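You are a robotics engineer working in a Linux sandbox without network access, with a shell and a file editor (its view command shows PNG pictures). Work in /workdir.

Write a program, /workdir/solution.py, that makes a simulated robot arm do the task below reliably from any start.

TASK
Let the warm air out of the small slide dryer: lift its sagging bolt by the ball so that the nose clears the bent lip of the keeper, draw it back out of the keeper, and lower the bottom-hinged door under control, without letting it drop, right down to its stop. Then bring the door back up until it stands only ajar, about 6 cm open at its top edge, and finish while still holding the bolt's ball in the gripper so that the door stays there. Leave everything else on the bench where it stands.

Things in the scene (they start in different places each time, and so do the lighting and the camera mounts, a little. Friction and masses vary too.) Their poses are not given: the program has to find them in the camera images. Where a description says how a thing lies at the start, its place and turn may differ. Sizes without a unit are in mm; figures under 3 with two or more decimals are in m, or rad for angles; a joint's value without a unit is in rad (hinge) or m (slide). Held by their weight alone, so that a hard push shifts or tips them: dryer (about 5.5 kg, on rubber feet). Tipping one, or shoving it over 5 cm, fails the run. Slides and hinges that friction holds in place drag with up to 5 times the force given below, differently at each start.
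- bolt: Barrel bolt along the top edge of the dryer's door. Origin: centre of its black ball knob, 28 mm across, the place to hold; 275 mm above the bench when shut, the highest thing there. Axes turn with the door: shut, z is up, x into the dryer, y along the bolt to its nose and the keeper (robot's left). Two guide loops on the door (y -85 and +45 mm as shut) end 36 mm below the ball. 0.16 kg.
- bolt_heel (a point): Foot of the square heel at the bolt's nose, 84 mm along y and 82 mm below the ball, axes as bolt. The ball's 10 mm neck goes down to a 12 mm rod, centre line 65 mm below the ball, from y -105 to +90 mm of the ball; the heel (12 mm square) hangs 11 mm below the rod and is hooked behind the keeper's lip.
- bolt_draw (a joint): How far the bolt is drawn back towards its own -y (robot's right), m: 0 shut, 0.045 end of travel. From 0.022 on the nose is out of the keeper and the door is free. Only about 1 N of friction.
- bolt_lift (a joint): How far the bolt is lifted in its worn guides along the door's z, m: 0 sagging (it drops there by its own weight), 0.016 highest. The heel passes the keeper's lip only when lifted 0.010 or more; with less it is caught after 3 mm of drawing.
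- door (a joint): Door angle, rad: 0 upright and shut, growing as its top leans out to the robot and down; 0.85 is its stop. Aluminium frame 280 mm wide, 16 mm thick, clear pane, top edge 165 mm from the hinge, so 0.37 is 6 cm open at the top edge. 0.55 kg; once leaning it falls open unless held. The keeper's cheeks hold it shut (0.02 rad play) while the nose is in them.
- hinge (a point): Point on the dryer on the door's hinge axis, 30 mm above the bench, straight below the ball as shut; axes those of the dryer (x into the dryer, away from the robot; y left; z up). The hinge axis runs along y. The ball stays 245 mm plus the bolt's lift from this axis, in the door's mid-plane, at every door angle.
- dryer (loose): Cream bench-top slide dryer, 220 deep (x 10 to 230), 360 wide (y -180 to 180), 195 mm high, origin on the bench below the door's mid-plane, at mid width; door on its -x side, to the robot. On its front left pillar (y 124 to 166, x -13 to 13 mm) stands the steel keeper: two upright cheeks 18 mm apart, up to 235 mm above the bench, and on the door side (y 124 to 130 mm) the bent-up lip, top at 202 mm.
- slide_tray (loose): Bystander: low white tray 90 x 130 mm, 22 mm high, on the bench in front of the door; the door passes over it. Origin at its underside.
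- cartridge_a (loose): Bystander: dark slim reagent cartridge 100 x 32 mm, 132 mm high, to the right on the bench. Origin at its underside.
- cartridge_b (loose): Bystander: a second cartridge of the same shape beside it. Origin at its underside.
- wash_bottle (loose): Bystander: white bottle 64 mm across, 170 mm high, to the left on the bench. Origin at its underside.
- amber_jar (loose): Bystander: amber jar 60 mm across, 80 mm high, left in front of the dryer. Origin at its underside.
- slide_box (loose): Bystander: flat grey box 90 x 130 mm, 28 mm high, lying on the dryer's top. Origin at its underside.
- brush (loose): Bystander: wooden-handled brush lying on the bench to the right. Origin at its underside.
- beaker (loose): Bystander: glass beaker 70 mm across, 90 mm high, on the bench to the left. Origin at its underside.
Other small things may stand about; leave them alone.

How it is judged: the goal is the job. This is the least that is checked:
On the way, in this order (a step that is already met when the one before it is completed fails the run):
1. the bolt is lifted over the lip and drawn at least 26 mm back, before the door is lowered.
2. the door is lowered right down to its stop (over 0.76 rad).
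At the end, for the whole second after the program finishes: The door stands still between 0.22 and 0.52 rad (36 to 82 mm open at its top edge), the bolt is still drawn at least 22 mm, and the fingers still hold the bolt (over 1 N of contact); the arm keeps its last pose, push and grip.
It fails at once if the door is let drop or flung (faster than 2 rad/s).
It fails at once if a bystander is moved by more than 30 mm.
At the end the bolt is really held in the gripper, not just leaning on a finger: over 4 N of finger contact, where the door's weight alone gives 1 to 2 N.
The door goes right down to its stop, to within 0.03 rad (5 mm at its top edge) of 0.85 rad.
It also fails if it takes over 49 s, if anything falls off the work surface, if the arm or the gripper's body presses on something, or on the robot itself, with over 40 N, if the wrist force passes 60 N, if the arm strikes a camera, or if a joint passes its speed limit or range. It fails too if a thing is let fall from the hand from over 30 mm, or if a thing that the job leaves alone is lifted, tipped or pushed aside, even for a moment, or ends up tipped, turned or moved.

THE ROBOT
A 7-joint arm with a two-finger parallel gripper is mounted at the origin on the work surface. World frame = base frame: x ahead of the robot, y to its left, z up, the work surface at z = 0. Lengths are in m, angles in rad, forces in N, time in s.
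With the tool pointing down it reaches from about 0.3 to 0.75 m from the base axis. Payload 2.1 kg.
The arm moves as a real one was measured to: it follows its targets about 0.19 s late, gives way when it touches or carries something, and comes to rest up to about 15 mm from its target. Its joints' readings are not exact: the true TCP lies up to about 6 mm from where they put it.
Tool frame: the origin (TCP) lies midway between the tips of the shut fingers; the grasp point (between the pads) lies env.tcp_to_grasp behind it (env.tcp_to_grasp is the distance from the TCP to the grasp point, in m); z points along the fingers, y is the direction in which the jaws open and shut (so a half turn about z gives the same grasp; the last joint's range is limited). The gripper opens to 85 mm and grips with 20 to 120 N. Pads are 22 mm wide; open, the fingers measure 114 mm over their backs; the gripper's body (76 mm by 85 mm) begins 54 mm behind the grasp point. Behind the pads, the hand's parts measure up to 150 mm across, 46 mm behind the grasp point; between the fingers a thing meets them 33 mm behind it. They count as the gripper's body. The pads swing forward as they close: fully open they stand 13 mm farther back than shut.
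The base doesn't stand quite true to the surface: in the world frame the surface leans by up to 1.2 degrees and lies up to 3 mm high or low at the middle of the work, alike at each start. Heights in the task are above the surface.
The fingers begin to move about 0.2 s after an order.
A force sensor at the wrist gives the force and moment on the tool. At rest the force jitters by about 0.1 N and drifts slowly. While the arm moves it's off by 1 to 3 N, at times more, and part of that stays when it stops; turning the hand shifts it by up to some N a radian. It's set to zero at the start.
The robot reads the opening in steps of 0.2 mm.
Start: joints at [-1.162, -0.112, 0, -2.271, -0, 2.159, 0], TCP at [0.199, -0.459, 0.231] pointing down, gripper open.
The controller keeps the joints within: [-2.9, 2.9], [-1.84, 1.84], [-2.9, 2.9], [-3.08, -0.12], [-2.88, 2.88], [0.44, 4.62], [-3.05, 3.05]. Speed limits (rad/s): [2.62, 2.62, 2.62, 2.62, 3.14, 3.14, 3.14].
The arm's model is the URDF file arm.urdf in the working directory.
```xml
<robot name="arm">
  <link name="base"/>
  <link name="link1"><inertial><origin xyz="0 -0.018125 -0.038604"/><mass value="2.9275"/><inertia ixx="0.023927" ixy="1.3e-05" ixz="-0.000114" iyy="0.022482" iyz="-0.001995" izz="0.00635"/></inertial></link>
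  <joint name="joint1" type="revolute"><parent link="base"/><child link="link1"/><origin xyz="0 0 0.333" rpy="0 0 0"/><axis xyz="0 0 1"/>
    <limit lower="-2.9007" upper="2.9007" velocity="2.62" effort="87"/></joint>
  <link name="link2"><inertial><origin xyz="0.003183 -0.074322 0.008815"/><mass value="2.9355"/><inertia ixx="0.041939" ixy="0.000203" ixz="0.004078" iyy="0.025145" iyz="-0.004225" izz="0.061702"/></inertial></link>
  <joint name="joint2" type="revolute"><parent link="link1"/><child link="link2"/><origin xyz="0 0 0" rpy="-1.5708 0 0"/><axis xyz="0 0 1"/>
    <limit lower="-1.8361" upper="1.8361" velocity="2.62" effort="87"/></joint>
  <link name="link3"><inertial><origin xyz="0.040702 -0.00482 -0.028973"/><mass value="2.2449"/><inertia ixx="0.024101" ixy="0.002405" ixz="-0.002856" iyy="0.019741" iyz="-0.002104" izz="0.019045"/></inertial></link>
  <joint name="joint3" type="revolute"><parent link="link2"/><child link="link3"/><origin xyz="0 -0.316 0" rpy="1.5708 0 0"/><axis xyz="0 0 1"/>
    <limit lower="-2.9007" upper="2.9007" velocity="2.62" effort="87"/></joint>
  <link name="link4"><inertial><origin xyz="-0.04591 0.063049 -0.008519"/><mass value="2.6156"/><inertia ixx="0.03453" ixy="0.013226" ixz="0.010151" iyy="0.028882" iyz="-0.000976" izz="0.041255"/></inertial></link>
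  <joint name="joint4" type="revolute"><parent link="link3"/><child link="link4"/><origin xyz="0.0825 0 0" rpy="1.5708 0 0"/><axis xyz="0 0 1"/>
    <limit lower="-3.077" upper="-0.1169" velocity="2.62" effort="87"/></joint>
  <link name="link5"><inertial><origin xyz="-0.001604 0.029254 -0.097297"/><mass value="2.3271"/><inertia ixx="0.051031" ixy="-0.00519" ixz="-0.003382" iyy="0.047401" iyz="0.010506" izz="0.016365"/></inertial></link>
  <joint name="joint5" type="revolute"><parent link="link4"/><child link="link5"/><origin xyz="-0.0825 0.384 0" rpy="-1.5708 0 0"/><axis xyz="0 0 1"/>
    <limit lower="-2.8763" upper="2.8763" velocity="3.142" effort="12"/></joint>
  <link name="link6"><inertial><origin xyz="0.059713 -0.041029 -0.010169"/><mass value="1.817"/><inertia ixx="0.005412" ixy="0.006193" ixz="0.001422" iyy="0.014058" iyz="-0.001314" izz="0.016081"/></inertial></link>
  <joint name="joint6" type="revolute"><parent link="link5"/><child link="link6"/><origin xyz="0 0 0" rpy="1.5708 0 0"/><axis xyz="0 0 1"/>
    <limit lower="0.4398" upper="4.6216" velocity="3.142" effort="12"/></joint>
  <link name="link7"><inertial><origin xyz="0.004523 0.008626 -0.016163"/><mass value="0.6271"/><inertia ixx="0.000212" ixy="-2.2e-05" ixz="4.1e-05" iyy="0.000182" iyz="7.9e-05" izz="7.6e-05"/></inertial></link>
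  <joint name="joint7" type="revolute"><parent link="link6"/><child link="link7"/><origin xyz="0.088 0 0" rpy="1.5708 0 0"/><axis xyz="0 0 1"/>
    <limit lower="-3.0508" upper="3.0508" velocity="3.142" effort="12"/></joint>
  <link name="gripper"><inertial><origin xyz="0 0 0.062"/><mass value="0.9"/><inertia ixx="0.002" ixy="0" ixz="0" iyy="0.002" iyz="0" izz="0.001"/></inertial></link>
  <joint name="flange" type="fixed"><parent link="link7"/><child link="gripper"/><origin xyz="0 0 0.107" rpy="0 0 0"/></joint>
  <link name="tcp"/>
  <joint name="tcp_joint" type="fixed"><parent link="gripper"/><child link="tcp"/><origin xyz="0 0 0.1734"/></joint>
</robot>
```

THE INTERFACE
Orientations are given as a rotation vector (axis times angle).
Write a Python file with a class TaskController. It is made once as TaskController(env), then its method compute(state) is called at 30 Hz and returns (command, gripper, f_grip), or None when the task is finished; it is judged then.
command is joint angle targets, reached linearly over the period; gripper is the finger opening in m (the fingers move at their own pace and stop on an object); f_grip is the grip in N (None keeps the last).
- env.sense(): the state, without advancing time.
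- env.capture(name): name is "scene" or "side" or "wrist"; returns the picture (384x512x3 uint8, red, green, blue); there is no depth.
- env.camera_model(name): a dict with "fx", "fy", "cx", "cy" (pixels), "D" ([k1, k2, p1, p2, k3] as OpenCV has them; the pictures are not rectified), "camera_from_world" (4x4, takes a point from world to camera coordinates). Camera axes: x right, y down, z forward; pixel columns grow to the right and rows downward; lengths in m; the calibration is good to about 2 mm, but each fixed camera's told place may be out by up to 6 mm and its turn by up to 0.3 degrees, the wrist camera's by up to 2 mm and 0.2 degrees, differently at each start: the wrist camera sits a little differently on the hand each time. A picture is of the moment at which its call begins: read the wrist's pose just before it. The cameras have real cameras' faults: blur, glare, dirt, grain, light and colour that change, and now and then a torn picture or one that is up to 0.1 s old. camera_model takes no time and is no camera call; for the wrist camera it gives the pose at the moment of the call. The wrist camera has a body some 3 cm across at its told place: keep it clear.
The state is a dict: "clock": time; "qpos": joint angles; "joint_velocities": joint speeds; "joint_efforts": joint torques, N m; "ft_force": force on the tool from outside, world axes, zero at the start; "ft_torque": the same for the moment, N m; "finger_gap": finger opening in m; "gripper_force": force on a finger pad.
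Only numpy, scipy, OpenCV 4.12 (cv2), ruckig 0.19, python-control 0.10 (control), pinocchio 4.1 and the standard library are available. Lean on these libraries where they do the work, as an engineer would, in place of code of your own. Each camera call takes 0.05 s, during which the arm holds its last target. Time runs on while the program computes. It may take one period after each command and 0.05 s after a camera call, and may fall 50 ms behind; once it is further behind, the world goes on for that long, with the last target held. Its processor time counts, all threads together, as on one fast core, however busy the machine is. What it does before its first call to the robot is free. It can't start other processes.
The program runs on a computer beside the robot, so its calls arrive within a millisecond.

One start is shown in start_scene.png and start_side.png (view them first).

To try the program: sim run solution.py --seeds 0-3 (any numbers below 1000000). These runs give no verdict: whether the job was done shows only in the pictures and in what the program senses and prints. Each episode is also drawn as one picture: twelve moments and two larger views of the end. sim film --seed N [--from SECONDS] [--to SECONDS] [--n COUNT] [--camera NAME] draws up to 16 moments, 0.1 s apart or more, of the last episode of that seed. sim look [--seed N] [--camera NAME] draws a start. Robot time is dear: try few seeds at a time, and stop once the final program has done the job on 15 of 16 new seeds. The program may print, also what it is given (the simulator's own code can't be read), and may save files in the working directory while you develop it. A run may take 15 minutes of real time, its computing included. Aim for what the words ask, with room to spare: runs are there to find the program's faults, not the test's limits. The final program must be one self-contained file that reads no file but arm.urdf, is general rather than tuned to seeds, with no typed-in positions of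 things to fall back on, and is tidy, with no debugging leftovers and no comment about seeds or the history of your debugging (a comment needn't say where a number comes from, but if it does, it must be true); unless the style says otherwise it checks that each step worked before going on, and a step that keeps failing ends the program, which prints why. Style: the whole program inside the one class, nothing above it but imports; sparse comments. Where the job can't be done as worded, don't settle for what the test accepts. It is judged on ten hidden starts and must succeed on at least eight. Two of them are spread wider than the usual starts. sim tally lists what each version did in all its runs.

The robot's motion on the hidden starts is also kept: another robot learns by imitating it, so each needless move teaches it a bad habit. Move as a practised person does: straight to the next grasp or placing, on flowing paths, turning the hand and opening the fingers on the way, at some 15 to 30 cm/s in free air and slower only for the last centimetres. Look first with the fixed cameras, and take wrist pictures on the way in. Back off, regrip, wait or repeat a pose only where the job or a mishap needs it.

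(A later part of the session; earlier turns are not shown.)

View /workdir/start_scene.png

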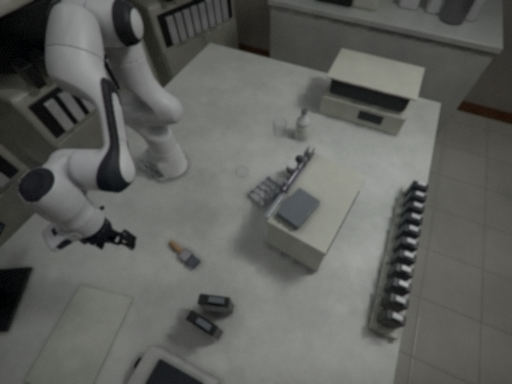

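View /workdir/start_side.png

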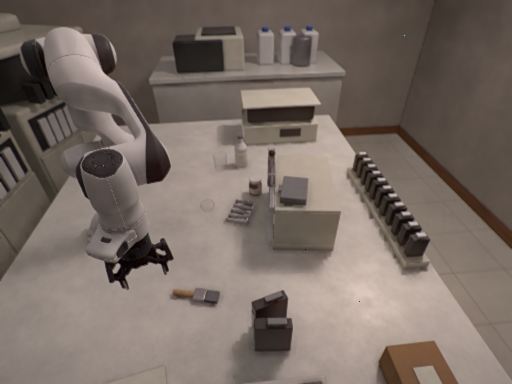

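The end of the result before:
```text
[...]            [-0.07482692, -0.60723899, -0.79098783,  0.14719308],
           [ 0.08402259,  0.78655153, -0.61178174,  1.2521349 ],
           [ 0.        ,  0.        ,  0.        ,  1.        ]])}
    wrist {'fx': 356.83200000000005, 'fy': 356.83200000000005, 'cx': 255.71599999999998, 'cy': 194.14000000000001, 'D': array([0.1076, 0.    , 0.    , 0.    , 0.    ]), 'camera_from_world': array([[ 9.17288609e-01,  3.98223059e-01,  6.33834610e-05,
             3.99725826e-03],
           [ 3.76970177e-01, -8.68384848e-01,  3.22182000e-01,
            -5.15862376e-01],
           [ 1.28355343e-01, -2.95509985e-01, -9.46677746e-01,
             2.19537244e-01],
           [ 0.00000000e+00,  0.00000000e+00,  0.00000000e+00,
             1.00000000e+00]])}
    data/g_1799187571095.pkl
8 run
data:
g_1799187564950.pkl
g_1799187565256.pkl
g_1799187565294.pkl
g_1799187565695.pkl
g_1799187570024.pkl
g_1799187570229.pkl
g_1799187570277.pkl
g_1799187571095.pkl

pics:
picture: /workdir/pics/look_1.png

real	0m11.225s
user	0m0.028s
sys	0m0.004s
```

```bash
cd /workdir; cat > v.py <<'E'
import pickle,glob,cv2,numpy as np
rows=[]
for n,(x0,y0) in (("scene",(200,100)),("side",(190,90))):
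    t=[]
    for f in sorted(glob.glob('data/g_*')):
        d=pickle.load(open(f,'rb'))
        t.append(cv2.resize(d[n][1][0][y0:y0+190,x0:x0+190,::-1],None,fx=2.6,fy=2.6,interpolation=cv2.INTER_CUBIC))
    cv2.imwrite(f'pics/{n}.png',np.vstack([np.hstack(t[:4]),np.hstack(t[4:8])]))
    print(np.linalg.inv(d[n][0]['camera_from_world'])[:3,3])
print(np.linalg.inv(d['wrist'][0]['camera_from_world']))
cv2.imwrite('pics/w.png',d['wrist'][1][0][...,::-1])
E
python v.py
```

View /workdir/pics/scene.png

View /workdir/pics/side.png

View /workdir/pics/look_1.png

View /workdir/pics/w.png

```text
[ 0.72329873 -0.59040635  1.00881445]
[ 0.41390005 -0.95287937  0.87845565]
[[ 9.17288609e-01  3.76970177e-01  1.28355343e-01  1.62619314e-01]
 [ 3.98223059e-01 -8.68384848e-01 -2.95509985e-01 -3.84683424e-01]
 [ 6.33834610e-05  3.22182000e-01 -9.46677746e-01  3.74032342e-01]
 [ 0.00000000e+00  0.00000000e+00  0.00000000e+00  1.00000000e+00]]
```

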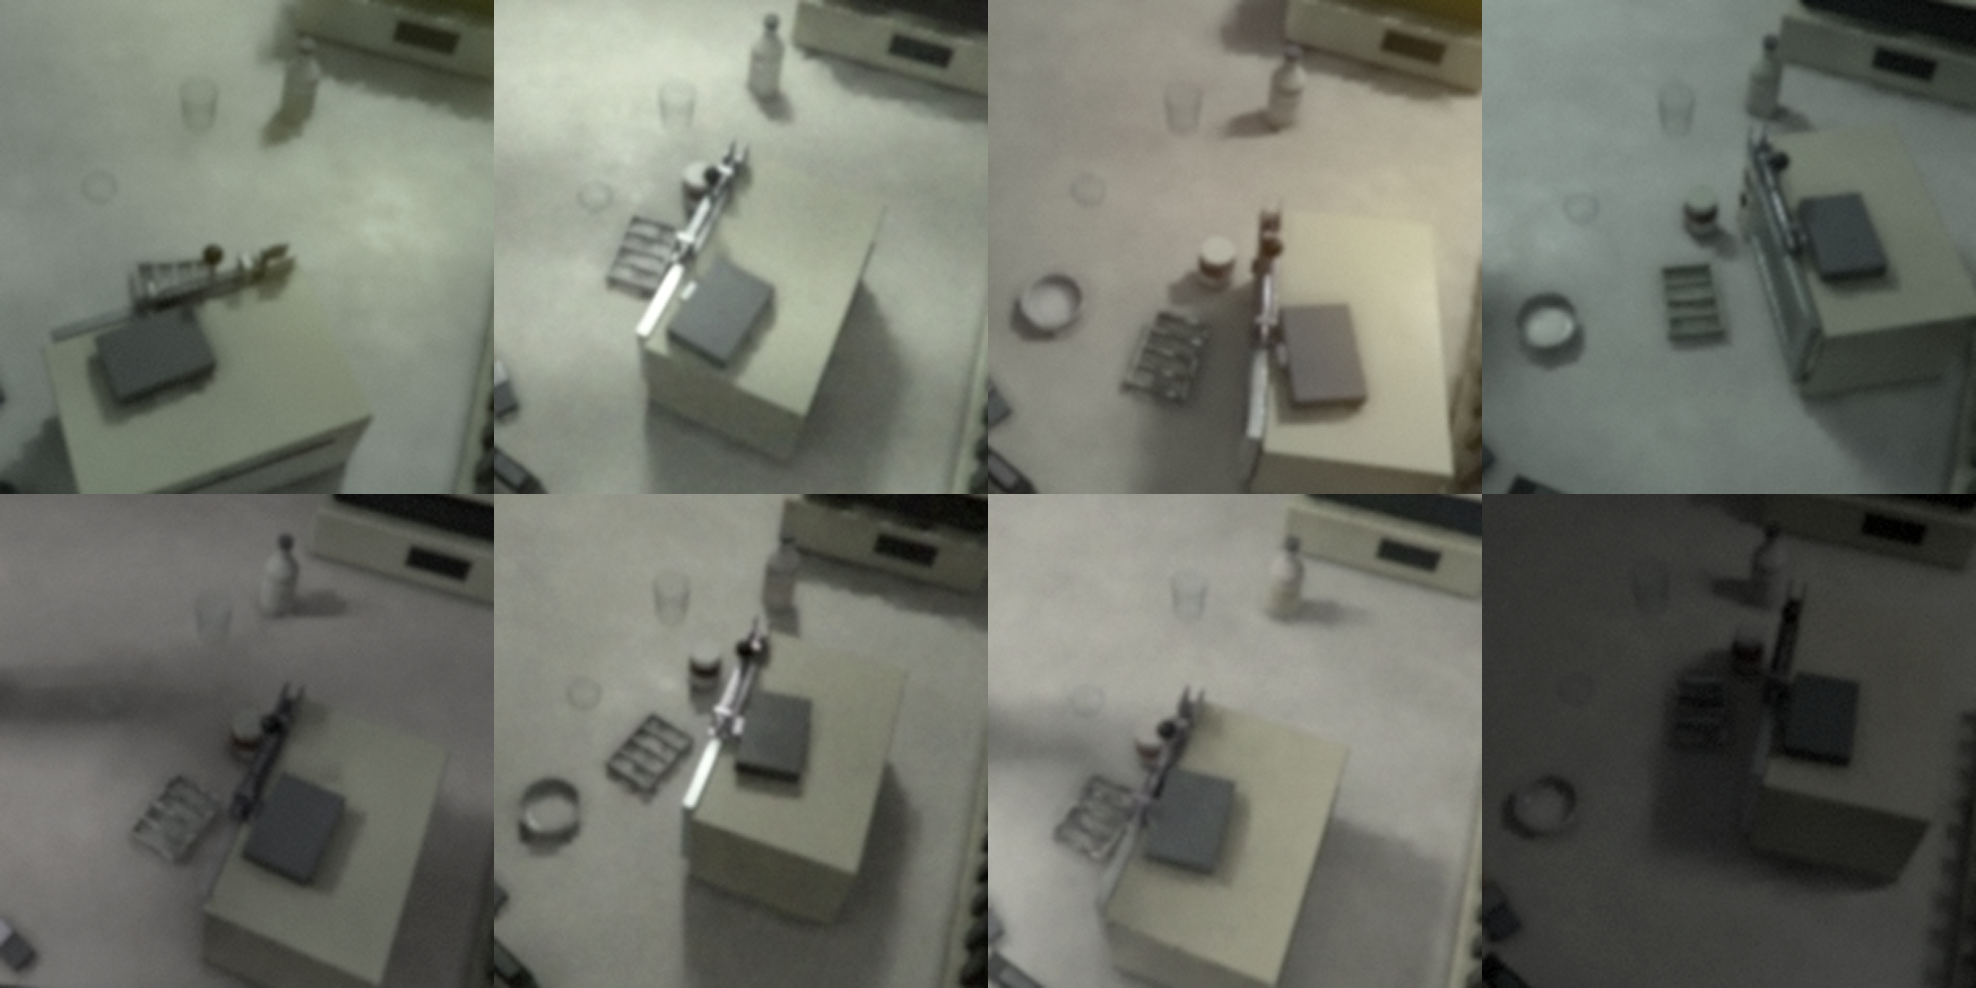

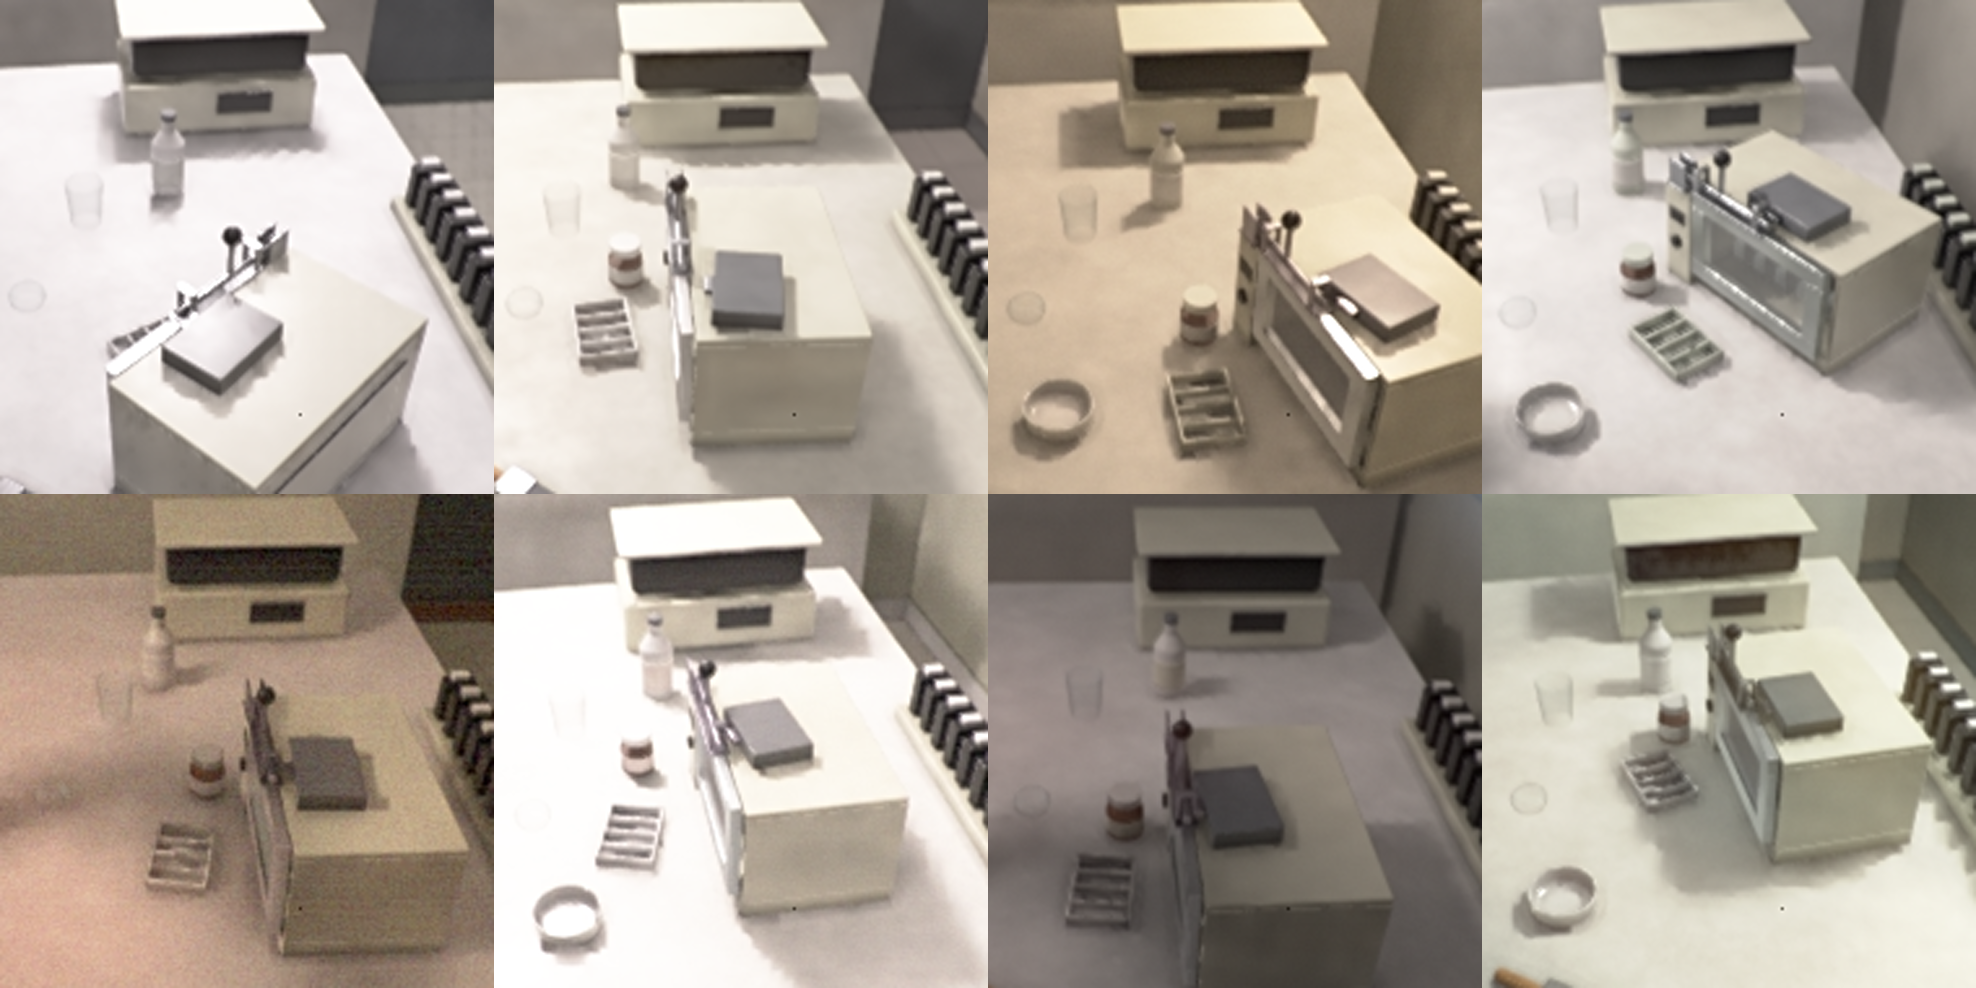

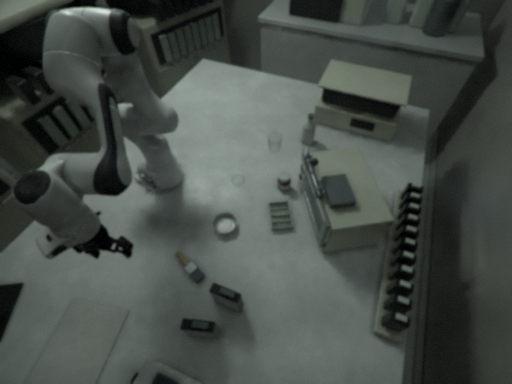

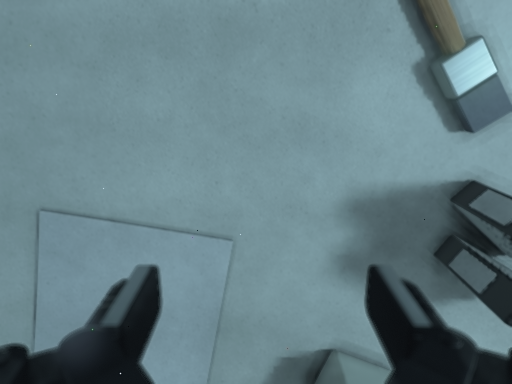

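```bash
cd /workdir; cat > per.py <<'E'
import numpy as np, cv2
from scipy import ndimage, optimize
class P:
    BALL_R=.014; BALL_Z=.275; BALL_Y=.055
    @staticmethod
    def project(cam, pts):
        T=cam["camera_from_world"]; c=pts@T[:3,:3].T+T[:3,3]
        x,y=c[...,0]/c[...,2],c[...,1]/c[...,2]
        k1,k2,p1,p2,k3=cam["D"]; r=x*x+y*y; g=1+r*(k1+r*(k2+r*k3))
        return np.stack([cam["fx"]*(x*g+2*p1*x*y+p2*(r+2*x*x))+cam["cx"], cam["fy"]*(y*g+p1*(r+2*y*y)+2*p2*x*y)+cam["cy"]],-1)
    @staticmethod
    def sample(img,uv):
        m=uv.reshape(-1,uv.shape[-2],2).astype(np.float32)
        return cv2.remap(img,m,None,cv2.INTER_LINEAR).reshape(uv.shape[:-1]+img.shape[2:])
    def __init__(s):
        x0,x1,w,h,b=.01,.23,.18,.195,.006
        X,Y,Z=np.eye(3)
        E=[((x1,-w,h),(x1,w,h),Z,X),((x0,-w,h),(x1,-w,h),Z,-Y),((x0,w,h),(x1,w,h),Z,Y),
           ((-.008,-.16,h),(-.008,.12,h),Z,-X),((.009,-.16,h),(.009,.12,h),Z,Z),
           ((x0,-w,b),(x0,-w,h),-X,-Y),((x1,-w,b),(x1,-w,h),X,-Y),((x1,w,b),(x1,w,h),X,Y),
           ((x0,-w,b),(x1,-w,b),-Y,-Y),((x1,-w,b),(x1,w,b),X,X),((x0,w,b),(x1,w,b),Y,Y)]
        rows=[]
        for a,c,n1,n2 in E:
            a,c=np.array(a),np.array(c); L=np.linalg.norm(c-a)
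            for t in np.linspace(.04,.96,int(L/.012)): rows.append([a+t*(c-a)-[0,s.BALL_Y,s.BALL_Z],(c-a)/L,n1,n2])
        s.edges=np.array(rows).transpose(1,0,2)
    def prep(s,cam,img):
        f=img.astype(np.float32); lg=np.log(cv2.GaussianBlur(f,(0,0),.9)+.1*f.mean())
        g=lg.mean(2); ch=np.dstack([g,2.5*(lg[...,2]-g)])
        grad=np.dstack([cv2.Sobel(ch,-1,1,0,scale=1/8),cv2.Sobel(ch,-1,0,1,scale=1/8)])
        return dict(cam=cam,g=g,grad=grad,eye=np.linalg.inv(cam["camera_from_world"])[:3,3])
    def ball_score(s,v,p):
        uv=s.project(v["cam"],p); r=v["cam"]["fx"]*s.BALL_R/np.linalg.norm(p-v["eye"],axis=-1)
        a=np.arange(12)*np.pi/6; ring=r[:,None,None]*np.stack([np.cos(a),np.sin(a)],1)
        i=s.sample(v["g"],uv[:,None]+.5*ring); o=s.sample(v["g"],uv[:,None]+1.6*ring)
        return np.tanh((o-i)/.4).mean(1)*(i.min(1)>0)
    def edge_score(s,v,poses):
        c,n=np.cos(poses[:,3]),np.sin(poses[:,3]); R=np.zeros((len(c),3,3)); R[:,0,0]=R[:,1,1]=c;R[:,0,1]=n;R[:,1,0]=-n;R[:,2,2]=1
        p,d,n1,n2=(e@R for e in s.edges); p=p+poses[:,None,:3]
        e=v["eye"]-p; vis=((e*n1).sum(-1)>0)|((e*n2).sum(-1)>0)
        uv=s.project(v["cam"],p); t=s.project(v["cam"],p+.002*d)-uv; t/=np.linalg.norm(t,axis=-1,keepdims=True)
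        g=s.sample(v["grad"],uv)
        across=np.linalg.norm(g[...,:2]*t[...,1:]-g[...,2:]*t[...,:1],axis=-1)
        along=np.linalg.norm(g[...,:2]*t[...,:1]+g[...,2:]*t[...,1:],axis=-1)
        return ((across-along)/(across+along+.03)*vis).sum(1)/vis.sum(1)
    def score(s,V,poses):
        return sum(s.edge_score(v,poses)+.3*s.ball_score(v,poses[:,:3]) for v in V)/len(V)
    def find(s,V):
        G=np.stack(np.meshgrid(np.arange(.28,.88,.005),np.arange(-.42,.48,.005),[s.BALL_Z],indexing='ij'),-1)
        p=G.reshape(-1,3); b=np.min([s.ball_score(v,p) for v in V],0); B=b.reshape(G.shape[:2])
        pk=np.flatnonzero(B==ndimage.maximum_filter(B,5)); pk=pk[np.argsort(-b[pk])[:6]]
        out=[]
        yaws=np.radians(np.arange(-100,101,2.5))
        for k in pk:
            ps=np.c_[np.tile(p[k],(len(yaws),1)),yaws]; sc=s.score(V,ps); out.append((sc.max(),ps[sc.argmax()],b[k],sc[abs(yaws-yaws[sc.argmax()])>.15].max()))
        out.sort(key=lambda o:-o[0])
        print([(round(float(o[0]),2),round(float(o[2]),2),round(float(o[3]),2)) for o in out[:3]])
        x=out[0][1]
        r=optimize.minimize(lambda x:-s.score(V,x[None])[0],x,method='Nelder-Mead',options=dict(initial_simplex=np.vstack([x,x+np.diag([.004,.004,.004,.025])]),xatol=3e-4,fatol=1e-3,maxfev=150))
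        return r.x,-r.fun
if __name__=="__main__":
    import glob,pickle,time
    s=P(); t=[]
    for f in sorted(glob.glob('data/g_*')):
        d=pickle.load(open(f,'rb')); t0=time.process_time()
        V=[s.prep(d[n][0],d[n][1][0]) for n in ("scene","side")]
        x,sc=s.find(V); print(x.round(4),round(sc,3),time.process_time()-t0)
        print(s.find([s.prep(d[n][0],d[n][1][1]) for n in ("scene","side")])[0].round(4))
        for n in ("scene","side"):
            c,sn=np.cos(x[3]),np.sin(x[3]); p=np.vstack([s.edges[0],[0,0,0]])@np.array([[c,sn,0],[-sn,c,0],[0,0,1]])+x[:3]
            uv=s.project(d[n][0],p); o=(uv.mean(0)-80).astype(int)
            im=d[n][1][0][o[1]:o[1]+160,o[0]:o[0]+160,::-1]; im=cv2.resize(cv2.convertScaleAbs(im,alpha=140/im.mean()),None,fx=3,fy=3,interpolation=cv2.INTER_CUBIC)
            for u in uv: cv2.circle(im,tuple(((u-o)*3+1).round().astype(int).tolist()),1,(0,0,255),-1)
            t.append(im)
    cv2.imwrite('pics/fit.png',np.vstack([np.hstack(t[i:i+4]) for i in range(0,16,4)]))
E
python per.py
```

View /workdir/pics/fit.png

```text
[(0.76, 0.94, 0.46), (0.28, 0.53, 0.25), (0.27, 0.54, 0.26)]
[ 0.606  -0.1103  0.2765 -0.8465] 0.784 0.18138661899999997
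[(0.77, 0.94, 0.47), (0.29, 0.54, 0.26), (0.28, 0.55, 0.26)]
[ 0.6056 -0.1108  0.2767 -0.8473]
[(0.56, 0.82, 0.36), (0.37, 0.47, 0.3), (0.31, 0.66, 0.29)]
[ 0.5482  0.0273  0.2701 -0.0362] 0.616 0.14692130299999984
[(0.57, 0.84, 0.34), (0.36, 0.45, 0.29), (0.32, 0.65, 0.29)]
[ 0.5483  0.0281  0.27   -0.0414]
[(0.72, 0.9, 0.42), (0.27, 0.44, 0.23), (0.26, 0.57, 0.25)]
[ 0.6823 -0.0668  0.2731  0.2675] 0.764 0.12473739100000003
[(0.72, 0.91, 0.42), (0.36, 0.44, 0.32), (0.28, 0.45, 0.24)]
[ 0.6823 -0.0669  0.2731  0.2689]
[(0.67, 0.91, 0.44), (0.37, 0.52, 0.32), (0.29, 0.55, 0.29)]
[0.6447 0.0933 0.2726 0.5572] 0.686 0.11339772800000003
[(0.66, 0.91, 0.44), (0.38, 0.52, 0.34), (0.29, 0.55, 0.29)]
[0.6447 0.093  0.2729 0.5557]
[(0.63, 0.92, 0.37), (0.33, 0.5, 0.24), (0.32, 0.54, 0.29)]
[ 0.6322 -0.0121  0.2736 -0.0246] 0.655 0.13002375099999997
[(0.63, 0.92, 0.4), (0.36, 0.38, 0.3), (0.31, 0.49, 0.27)]
[ 0.6315 -0.009   0.2724  0.0072]
[(0.65, 0.9, 0.38), (0.33, 0.5, 0.29), (0.27, 0.43, 0.25)]
[0.5932 0.0783 0.2748 0.0237] 0.667 0.12012011099999986
[(0.65, 0.9, 0.38), (0.33, 0.49, 0.29), (0.27, 0.47, 0.25)]
[0.5906 0.075  0.278  0.0335]
[(0.66, 0.88, 0.37), (0.37, 0.35, 0.35), (0.32, 0.52, 0.31)]
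[ 0.5373 -0.0752  0.2737  0.0093] 0.681 0.11479095500000014
[(0.65, 0.88, 0.36), (0.32, 0.51, 0.3), (0.28, 0.35, 0.28)]
[ 0.5382 -0.0736  0.2718  0.0056]
[(0.66, 0.87, 0.4), (0.42, 0.49, 0.33), (0.34, 0.49, 0.28)]
[0.6474 0.143  0.2733 0.0972] 0.711 0.1252273279999998
[(0.65, 0.87, 0.42), (0.41, 0.48, 0.33), (0.34, 0.5, 0.29)]
[0.6476 0.1442 0.2722 0.101 ]
```

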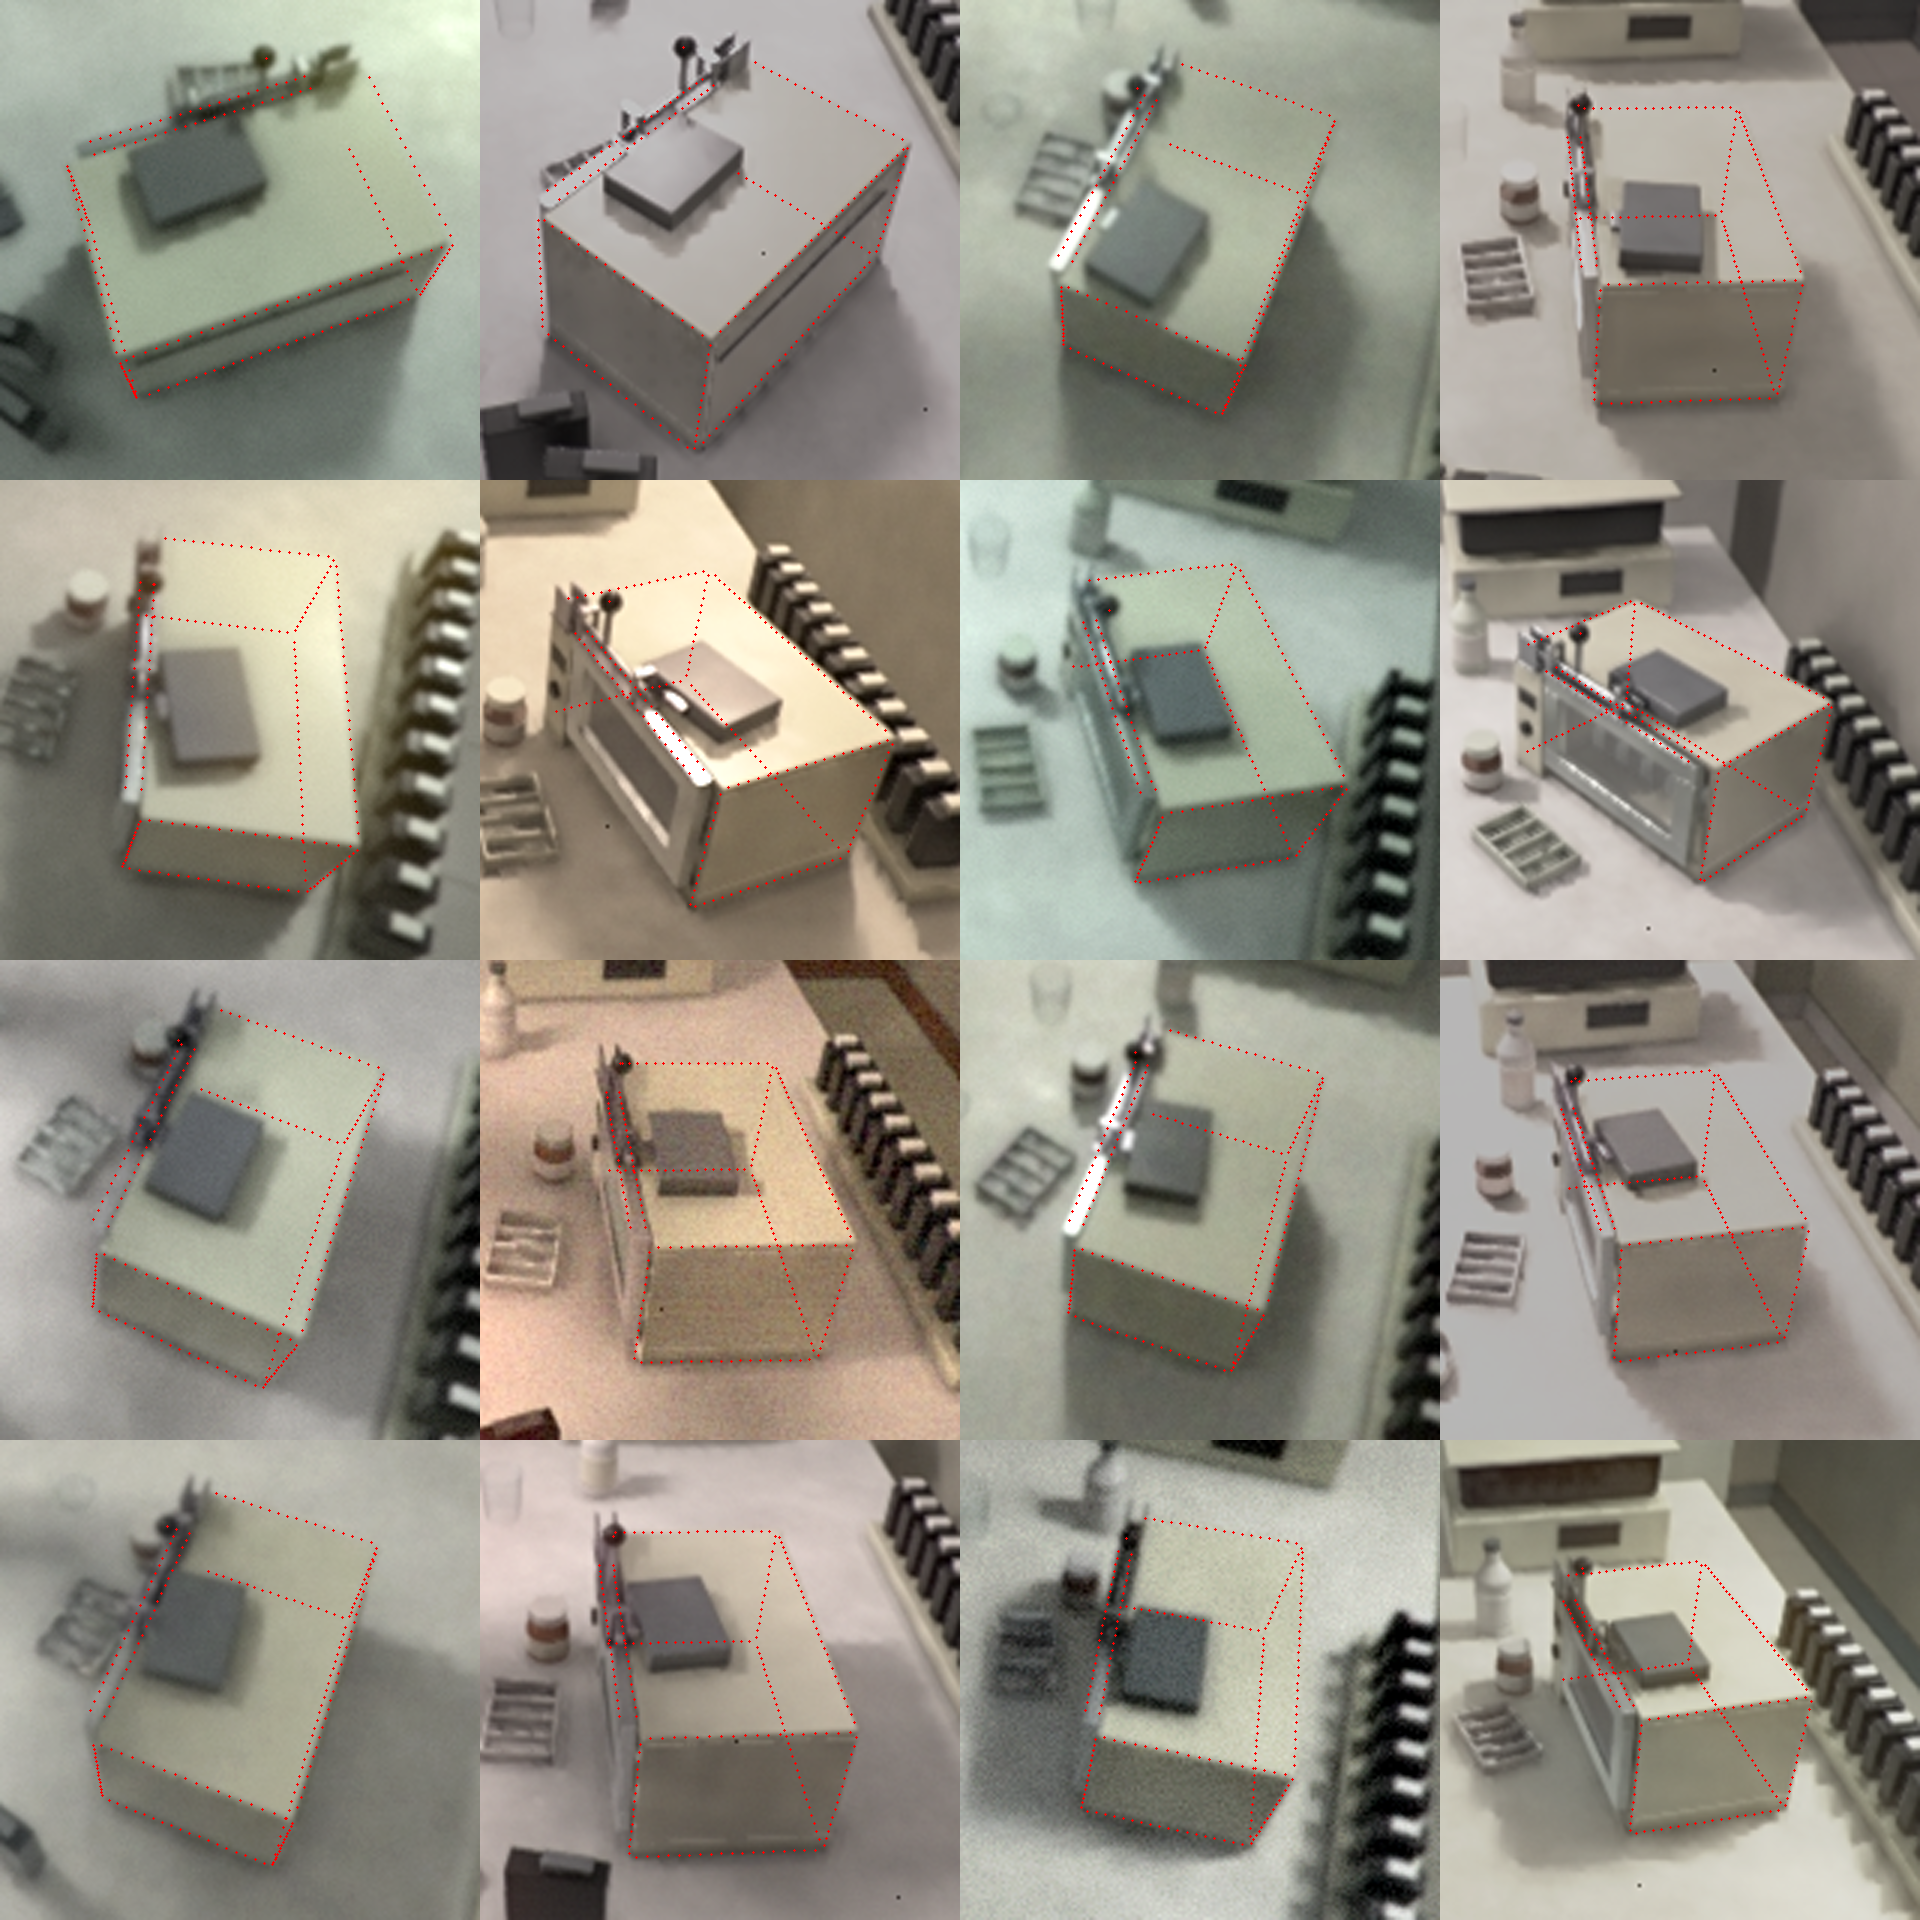

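```bash
cd /workdir; cat > solution.py <<'E'
from collections import deque

import cv2
import numpy as np
import pinocchio as pin
from scipy import interpolate, ndimage, optimize
from scipy.spatial.transform import Rotation


class TaskController:
    """Unbolts the dryer's door, lowers it to its stop and holds it ajar.

    The jaws close along the hinge axis, so the ball pivots between the pads
    and the hand keeps one orientation all along the door's arc.
    """

    DT, LAG = 1 / 30, 0.19
    BALL_R, BALL_Y, BALL_Z, RADIUS = 0.014, 0.055, 0.275, 0.245
    LIFT_TOP, LIFT_MID, DRAW, STOP, AJAR = 0.016, 0.008, 0.036, 0.85, 0.37
    OPENING, GRIP = 0.065, 50.0
    UP = np.array([0.0, 0.0, 1.0])

    class Failure(Exception):
        pass

    def __init__(self, env):
        cv2.setNumThreads(1)
        self.env = env
        self.model = pin.buildModelFromUrdf("arm.urdf")
        self.data = self.model.createData()
        self.tcp = self.model.getFrameId("tcp")
        self.edges = self.dryer_edges()
        self.opening = 0.085
        self.trim = np.zeros(7)
        self.history = deque(maxlen=20)
        self.steps = self.job()

    def compute(self, state):
        self.state = state
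        try:
            return next(self.steps, None)
        except self.Failure as reason:
            print("Stopped:", reason)
            return None

    # The job

    def job(self):
        self.q = self.state["qpos"].copy()
        self.locate_dryer()
        yield from self.approach()
        yield from self.close()
        self.origin = self.hand()[0]
        self.goal = np.zeros(3)
        yield from self.guide([0, self.LIFT_TOP, 0], 0.6)
        yield from self.guide([0, self.LIFT_TOP, 0], 0.4)
        yield from self.guide([0, self.LIFT_TOP, self.DRAW], 0.8)
        yield from self.guide([0, self.LIFT_TOP, self.DRAW], 0.4)
        if self.door()[2] < 0.026:
            raise self.Failure("draw")
        yield from self.guide([0.83, self.LIFT_MID, self.DRAW], 2.2)
        yield from self.guide([0.88, self.LIFT_MID, self.DRAW], 0.8)
        yield from self.guide([0.88, self.LIFT_MID, self.DRAW], 0.3)
        yield from self.guide([self.AJAR, self.LIFT_MID, self.DRAW], 1.5)
        yield from self.guide([self.AJAR, self.LIFT_MID, self.DRAW], 1.0)

    def approach(self):
        start, turn = self.hand()
        first_seen = self.ball.copy()
        way = (self.ball - start) * [1, 1, 0]
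        knots = [start, start + 0.25 * way + 0.15 * self.UP, self.ball + 0.19 * self.UP,
                 self.ball + 0.12 * self.UP, self.ball]
        points = interpolate.BPoly(np.array(knots)[:, None], [0, 1])(np.linspace(0, 1, 400))
        done = np.r_[0, np.cumsum(np.linalg.norm(np.diff(points, axis=0), axis=1))]
        left = done[-1] - done
        speed = np.min([np.sqrt(1.6 * done), np.full_like(done, 0.29), 0.04 + 1.4 * left, np.sqrt(0.3 * left)], 0)
        times = np.r_[0, np.cumsum(2 * np.diff(done) / (speed[1:] + speed[:-1]))]
        path = interpolate.make_interp_spline(times, np.c_[points, left], k=1)
        looks, sightings = [0.16, 0.125, 0.095, 0.07, 0.05], []
        shift = np.zeros(3)
        t0 = self.now()
        while (t := self.now() - t0 + self.DT) < times[-1]:
            *point, to_go = path(t)
            if looks and to_go < looks[0]:
                looks.pop(0)
                self.look(sightings)
            shift += 0.25 * (self.ball - first_seen - shift)
            share = self.ease((done[-1] - to_go) / (done[-1] - 0.12))
            self.turn = pin.exp3(share * pin.log3(self.grasp_turn() @ turn.T)) @ turn
            self.opening = 0.085 + share * (self.OPENING - 0.085)
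            yield self.servo(point + shift)
        for _ in range(20):
            yield self.servo(self.ball)
        self.look(sightings)

    def close(self):
        self.opening = 0.0
        for _ in range(30):
            yield self.servo(self.ball)

    def grasp_turn(self):
        lean = np.clip(2 * (np.hypot(*self.ball[:2]) - 0.62), 0, 0.35)
        return Rotation.from_euler("ZYX", [self.yaw, -lean, np.pi]).as_matrix()

    def door(self):
        """Door angle, bolt lift and bolt draw, as the hand's travel shows them."""
        x, y, z = (self.hand()[0] - self.origin) @ pin.exp3(self.yaw * self.UP) + self.RADIUS * self.UP
        return np.array([np.arctan2(-x, z), np.hypot(x, z) - self.RADIUS, -y])

    def hold(self):
        angle, lift, draw = self.goal
        r = self.RADIUS + lift
        travel = [-r * np.sin(angle), -draw, r * np.cos(angle) - self.RADIUS]
        return self.servo(self.origin + pin.exp3(self.yaw * self.UP) @ travel)

    def guide(self, end, duration):
        start = self.goal.copy()
        for s in np.linspace(0, 1, round(duration / self.DT) + 1)[1:]:
            self.goal = start + self.ease(s) * (end - start)
            yield self.hold()

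    # The arm

    def now(self):
        return self.env.sense()["clock"]

    @staticmethod
    def ease(s):
        s = np.clip(s, 0, 1)
        return s * s * (3 - 2 * s)

    def hand(self):
        pin.framesForwardKinematics(self.model, self.data, self.state["qpos"])
        pose = self.data.oMf[self.tcp]
        return pose.translation - self.env.tcp_to_grasp * pose.rotation[:, 2], pose.rotation.copy()

    def solve(self, point):
        tip = point + self.env.tcp_to_grasp * self.turn[:, 2]
        q = self.q
        for _ in range(3):
            jac = pin.computeFrameJacobian(self.model, self.data, q, self.tcp, pin.LOCAL_WORLD_ALIGNED)
            pose = pin.updateFramePlacement(self.model, self.data, self.tcp)
            error = np.r_[tip - pose.translation, pin.log3(self.turn @ pose.rotation.T)]
            rest = -0.1 * q * (np.arange(7) == 2)
            q = q + rest + jac.T @ np.linalg.solve(jac @ jac.T + 1e-4 * np.eye(6), error - jac @ rest)
        q = np.clip(q, self.model.lowerPositionLimit + 0.04, self.model.upperPositionLimit - 0.04)
        return np.clip(q, self.q - 0.06, self.q + 0.06)

    def servo(self, point):
        self.q = self.solve(point)
        self.history.append(np.r_[self.now() + self.DT, self.q])
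        times, *joints = np.array(self.history).T
        error = [np.interp(self.state["clock"] - self.LAG, times, j) for j in joints] - self.state["qpos"]
        self.trim = np.clip(self.trim + 2.0 * self.DT * error, -0.05, 0.05)
        return self.q + self.trim, self.opening, self.GRIP

    # Vision

    def dryer_edges(self):
        """Points on the dryer's edges about the ball, their directions and the adjoining faces."""
        front, back, side, top, foot = 0.01, 0.23, 0.18, 0.195, 0.006
        x, y, z = np.eye(3)
        lines = [((back, -side, top), (back, side, top), z, x),
                 ((back, -side, foot), (back, side, foot), x, x),
                 ((-0.008, -0.16, top), (-0.008, 0.12, top), z, -x),
                 ((0.009, -0.16, top), (0.009, 0.12, top), z, z),
                 ((front, -side, foot), (front, -side, top), -x, -y)]
        for s in (-1, 1):
            lines += [((front, s * side, top), (back, s * side, top), z, s * y),
                      ((front, s * side, foot), (back, s * side, foot), s * y, s * y),
                      ((back, s * side, foot), (back, s * side, top), x, s * y)]
        rows = []
        for a, b, *faces in lines:
            span = np.subtract(b, a)
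            length = np.linalg.norm(span)
            for s in np.linspace(0.04, 0.96, int(length / 0.012)):
                rows.append([a + s * span - [0, self.BALL_Y, self.BALL_Z], span / length, *faces])
        return np.array(rows).transpose(1, 0, 2)

    def view(self, name):
        view = dict(self.env.camera_model(name))
        picture = self.env.capture(name).astype(np.float32)
        level = np.log(cv2.GaussianBlur(picture, (0, 0), 0.9) + 0.1 * picture.mean() + 1)
        view["grey"] = cv2.transform(level, np.full((1, 3), 1 / 3))
        layers = cv2.merge([view["grey"], 2.5 * (level[..., 2] - view["grey"])])
        view["gradient"] = np.dstack([cv2.Sobel(layers, -1, *d, scale=1 / 8) for d in ((1, 0), (0, 1))])
        view["eye"] = np.linalg.inv(view["camera_from_world"])[:3, 3]
        return view

    @staticmethod
    def project(view, points):
        pose = view["camera_from_world"]
        local = points @ pose[:3, :3].T + pose[:3, 3]
        x, y = local[..., 0] / local[..., 2], local[..., 1] / local[..., 2]
        k1, k2, p1, p2, k3 = view["D"]
        r = x * x + y * y
        gain = 1 + r * (k1 + r * (k2 + r * k3)) + 2 * (p1 * y + p2 * x)
        return np.stack([view["fx"] * (x * gain + p2 * r) + view["cx"],
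                         view["fy"] * (y * gain + p1 * r) + view["cy"]], -1)

    @staticmethod
    def sample(image, pixels):
        return cv2.remap(image, pixels.astype(np.float32), None, cv2.INTER_LINEAR)

    def ball_score(self, view, points, inner=0.5, outer=1.6):
        centre = self.project(view, points)[:, None]
        size = view["fx"] * self.BALL_R / np.linalg.norm(points - view["eye"], axis=1)
        angles = np.arange(12) * np.pi / 6
        ring = size[:, None, None] * np.c_[np.cos(angles), np.sin(angles)]
        inside, outside = (self.sample(view["grey"], centre + k * ring) for k in (inner, outer))
        return np.tanh((outside - inside) / 0.4).mean(1) * (inside.min(1) > 0)

    def edge_score(self, view, poses):
        turns = Rotation.from_rotvec(-poses[:, 3:] * self.UP).as_matrix()
        points, directions, face_a, face_b = (part @ turns for part in self.edges)
        points += poses[:, None, :3]
        sight = view["eye"] - points
        visible = ((sight * face_a).sum(-1) > 0) | ((sight * face_b).sum(-1) > 0)
        pixels = self.project(view, points)
        t = self.project(view, points + 0.002 * directions) - pixels
        t /= np.linalg.norm(t, axis=-1, keepdims=True)
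        g = self.sample(view["gradient"], pixels)
        across = np.linalg.norm(g[..., :2] * t[..., 1:] - g[..., 2:] * t[..., :1], axis=-1)
        along = np.linalg.norm(g[..., :2] * t[..., :1] + g[..., 2:] * t[..., 1:], axis=-1)
        return ((across - along) / (across + along + 0.03) * visible).sum(1) / visible.sum(1)

    def dryer_score(self, views, poses):
        return np.mean([self.edge_score(v, poses) + 0.3 * self.ball_score(v, poses[:, :3]) for v in views], 0)

    def locate_dryer(self):
        views = [self.view("scene"), self.view("side")]
        xs, ys = np.mgrid[0.28:0.88:0.005, -0.45:0.45:0.005]
        grid = np.c_[xs.ravel(), ys.ravel(), np.full(xs.size, self.BALL_Z)]
        dark = np.min([self.ball_score(v, grid) for v in views], 0)
        peaks = np.flatnonzero(dark == ndimage.maximum_filter(dark.reshape(xs.shape), 5).ravel())
        poses = np.array([[*grid[k], yaw] for k in peaks[np.argsort(-dark[peaks])[:6]]
                          for yaw in np.radians(np.arange(-100, 101, 2.5))])
        best = poses[self.dryer_score(views, poses).argmax()]
        simplex = np.vstack([best, best + np.diag([0.004, 0.004, 0.004, 0.025])])
        fit = optimize.minimize(lambda p: -self.dryer_score(views, p[None])[0], best, method="Nelder-Mead",
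                                options=dict(initial_simplex=simplex, xatol=3e-4, fatol=1e-3, maxfev=120))
        self.ball, self.yaw = fit.x[:3], fit.x[3]

    def look(self, sightings):
        seen = self.sight_ball(self.view("wrist"))
        if seen is not None:
            sightings.append(seen)
            self.ball = np.median(sightings, 0)

    def sight_ball(self, view):
        """The ball's centre from its outline in a wrist picture, or None."""
        def basis(centre):
            ray = (centre - view["eye"]) / np.linalg.norm(centre - view["eye"])
            return np.linalg.svd(ray[None])[2][1:]

        grid = self.ball + np.mgrid[-0.03:0.03:0.0015, -0.03:0.03:0.0015].reshape(2, -1).T @ basis(self.ball)
        centre = grid[self.ball_score(view, grid, 0.8, 1.2).argmax()]
        angles, radii = np.arange(48) * np.pi / 24, self.BALL_R * np.linspace(0.7, 1.3, 61)
        spokes = np.c_[np.cos(angles), np.sin(angles)] @ basis(centre)
        profiles = np.exp(self.sample(view["grey"], self.project(view, centre + spokes[:, None] * radii[:, None])))
        rise = ndimage.gaussian_filter1d(profiles, 3, order=1, mode="nearest")
        rays = centre + spokes * radii[rise.argmax(1), None] - view["eye"]
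        rays /= np.linalg.norm(rays, axis=1, keepdims=True)
        fit = optimize.least_squares(lambda c: np.linalg.norm(np.cross(rays, c - view["eye"]), axis=1) - self.BALL_R,
                                     centre, loss="cauchy", f_scale=3e-4, max_nfev=25)
        return fit.x if np.mean(abs(fit.fun) < 6e-4) > 0.55 else None
E
cat > dbg_tail.py <<'E'

import pickle, time
Base=TaskController
class Env:
    def __init__(s,e,L): s.e=e; s.L=L; s.tcp_to_grasp=e.tcp_to_grasp; s.sense=e.sense; s.camera_model=e.camera_model
    def capture(s,n):
        m=s.e.camera_model(n); t=s.e.sense()['clock']; im=s.e.capture(n); s.L['im'].append((n,t,m,im)); return im
class TaskController(Base):
    def __init__(s,env):
        s.L=dict(im=[],log=[],seen=[]); super().__init__(Env(env,s.L)); s.pt=np.zeros(3); s.tail=None
    def servo(s,p,*a,**k): s.pt=np.array(p); return super().servo(p,*a,**k)
    def locate_dryer(s):
        r=super().locate_dryer(); s.L['fix']=np.r_[s.ball,s.yaw]; print('fixed',s.L['fix'].round(4)); return r
    def sight_ball(s,v):
        r=super().sight_ball(v); s.L['seen'].append(r); return r
    def compute(s,st):
        c=super().compute(st) if s.tail is None else None
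        s.state=st
        if c is None:
            if s.tail is None: s.tail=0; print('end',round(st['clock'],2))
            s.tail+=1
            if s.tail>15:
                for n in ('wrist','scene','side'): s.env.capture(n)
                s.L['yaw']=s.yaw; s.L['ball']=s.ball
                print('seen',[None if r is None else ((r-s.L['fix'][:3])*1e3).round(1).tolist() for r in s.L['seen']],'yaw',round(s.yaw,4))
                f='data/r_%d_%d.pkl'%(time.time(),s.ball[0]*1e4); print(f); pickle.dump(s.L,open(f,'wb')); return None
            c=s.last
        s.last=c
        s.L['log'].append(dict(st,cmd=c[0],q=s.q,ref=s.pt,p=s.hand()[0],R=s.hand()[1],turn=s.turn,op=c[1],door=s.door() if hasattr(s,'origin') else np.zeros(3),goal=np.array(getattr(s,'goal',np.zeros(3)))))
        return c
E
cat > go.sh <<'E'
cat solution.py dbg_tail.py > dev.py; sim run dev.py --seeds $1
E
time sh go.sh 0-1; python -c "import matplotlib"
```

```text
seed 0: ran (15.52 s, 0.07 s of it while the program computed)
  peaks (forces smoothed over 0.04 s; joint_speed as a share of its limit): {'wrist_N': 21.62, 'joint_speed': 0.24}
  printed:
    fixed [ 0.5481  0.0275  0.2701 -0.0356]
    end 13.57
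    seen [None, [15.9, -9.0, -4.6], [22.0, -4.4, -11.6], [24.5, -3.8, -13.1], [22.1, -6.2, -15.5], [-70.2, -8.7, 103.3]] yaw -0.0356
    data/r_1799188046_5700.pkl
seed 1: ran (15.9 s, 0.08 s of it while the program computed)
  peaks (forces smoothed over 0.04 s; joint_speed as a share of its limit): {'wrist_N': 5.61, 'joint_speed': 0.26}
  printed:
    fixed [0.6447 0.0931 0.2728 0.5562]
    end 13.95
    seen [[26.1, 32.8, -16.9], [6.7, -0.3, -1.2], [6.5, -0.7, 0.2], [11.1, 6.7, -4.9], [5.0, -0.9, 4.5], [2.6, 0.2, 6.9]] yaw 0.5562
    data/r_1799188047_6513.pkl
seed 0 drawn, picture: /workdir/pics/film_10_0.png
seed 1 drawn, picture: /workdir/pics/film_10_1.png
2 run

real	0m34.249s
user	0m0.027s
sys	0m0.017s
```

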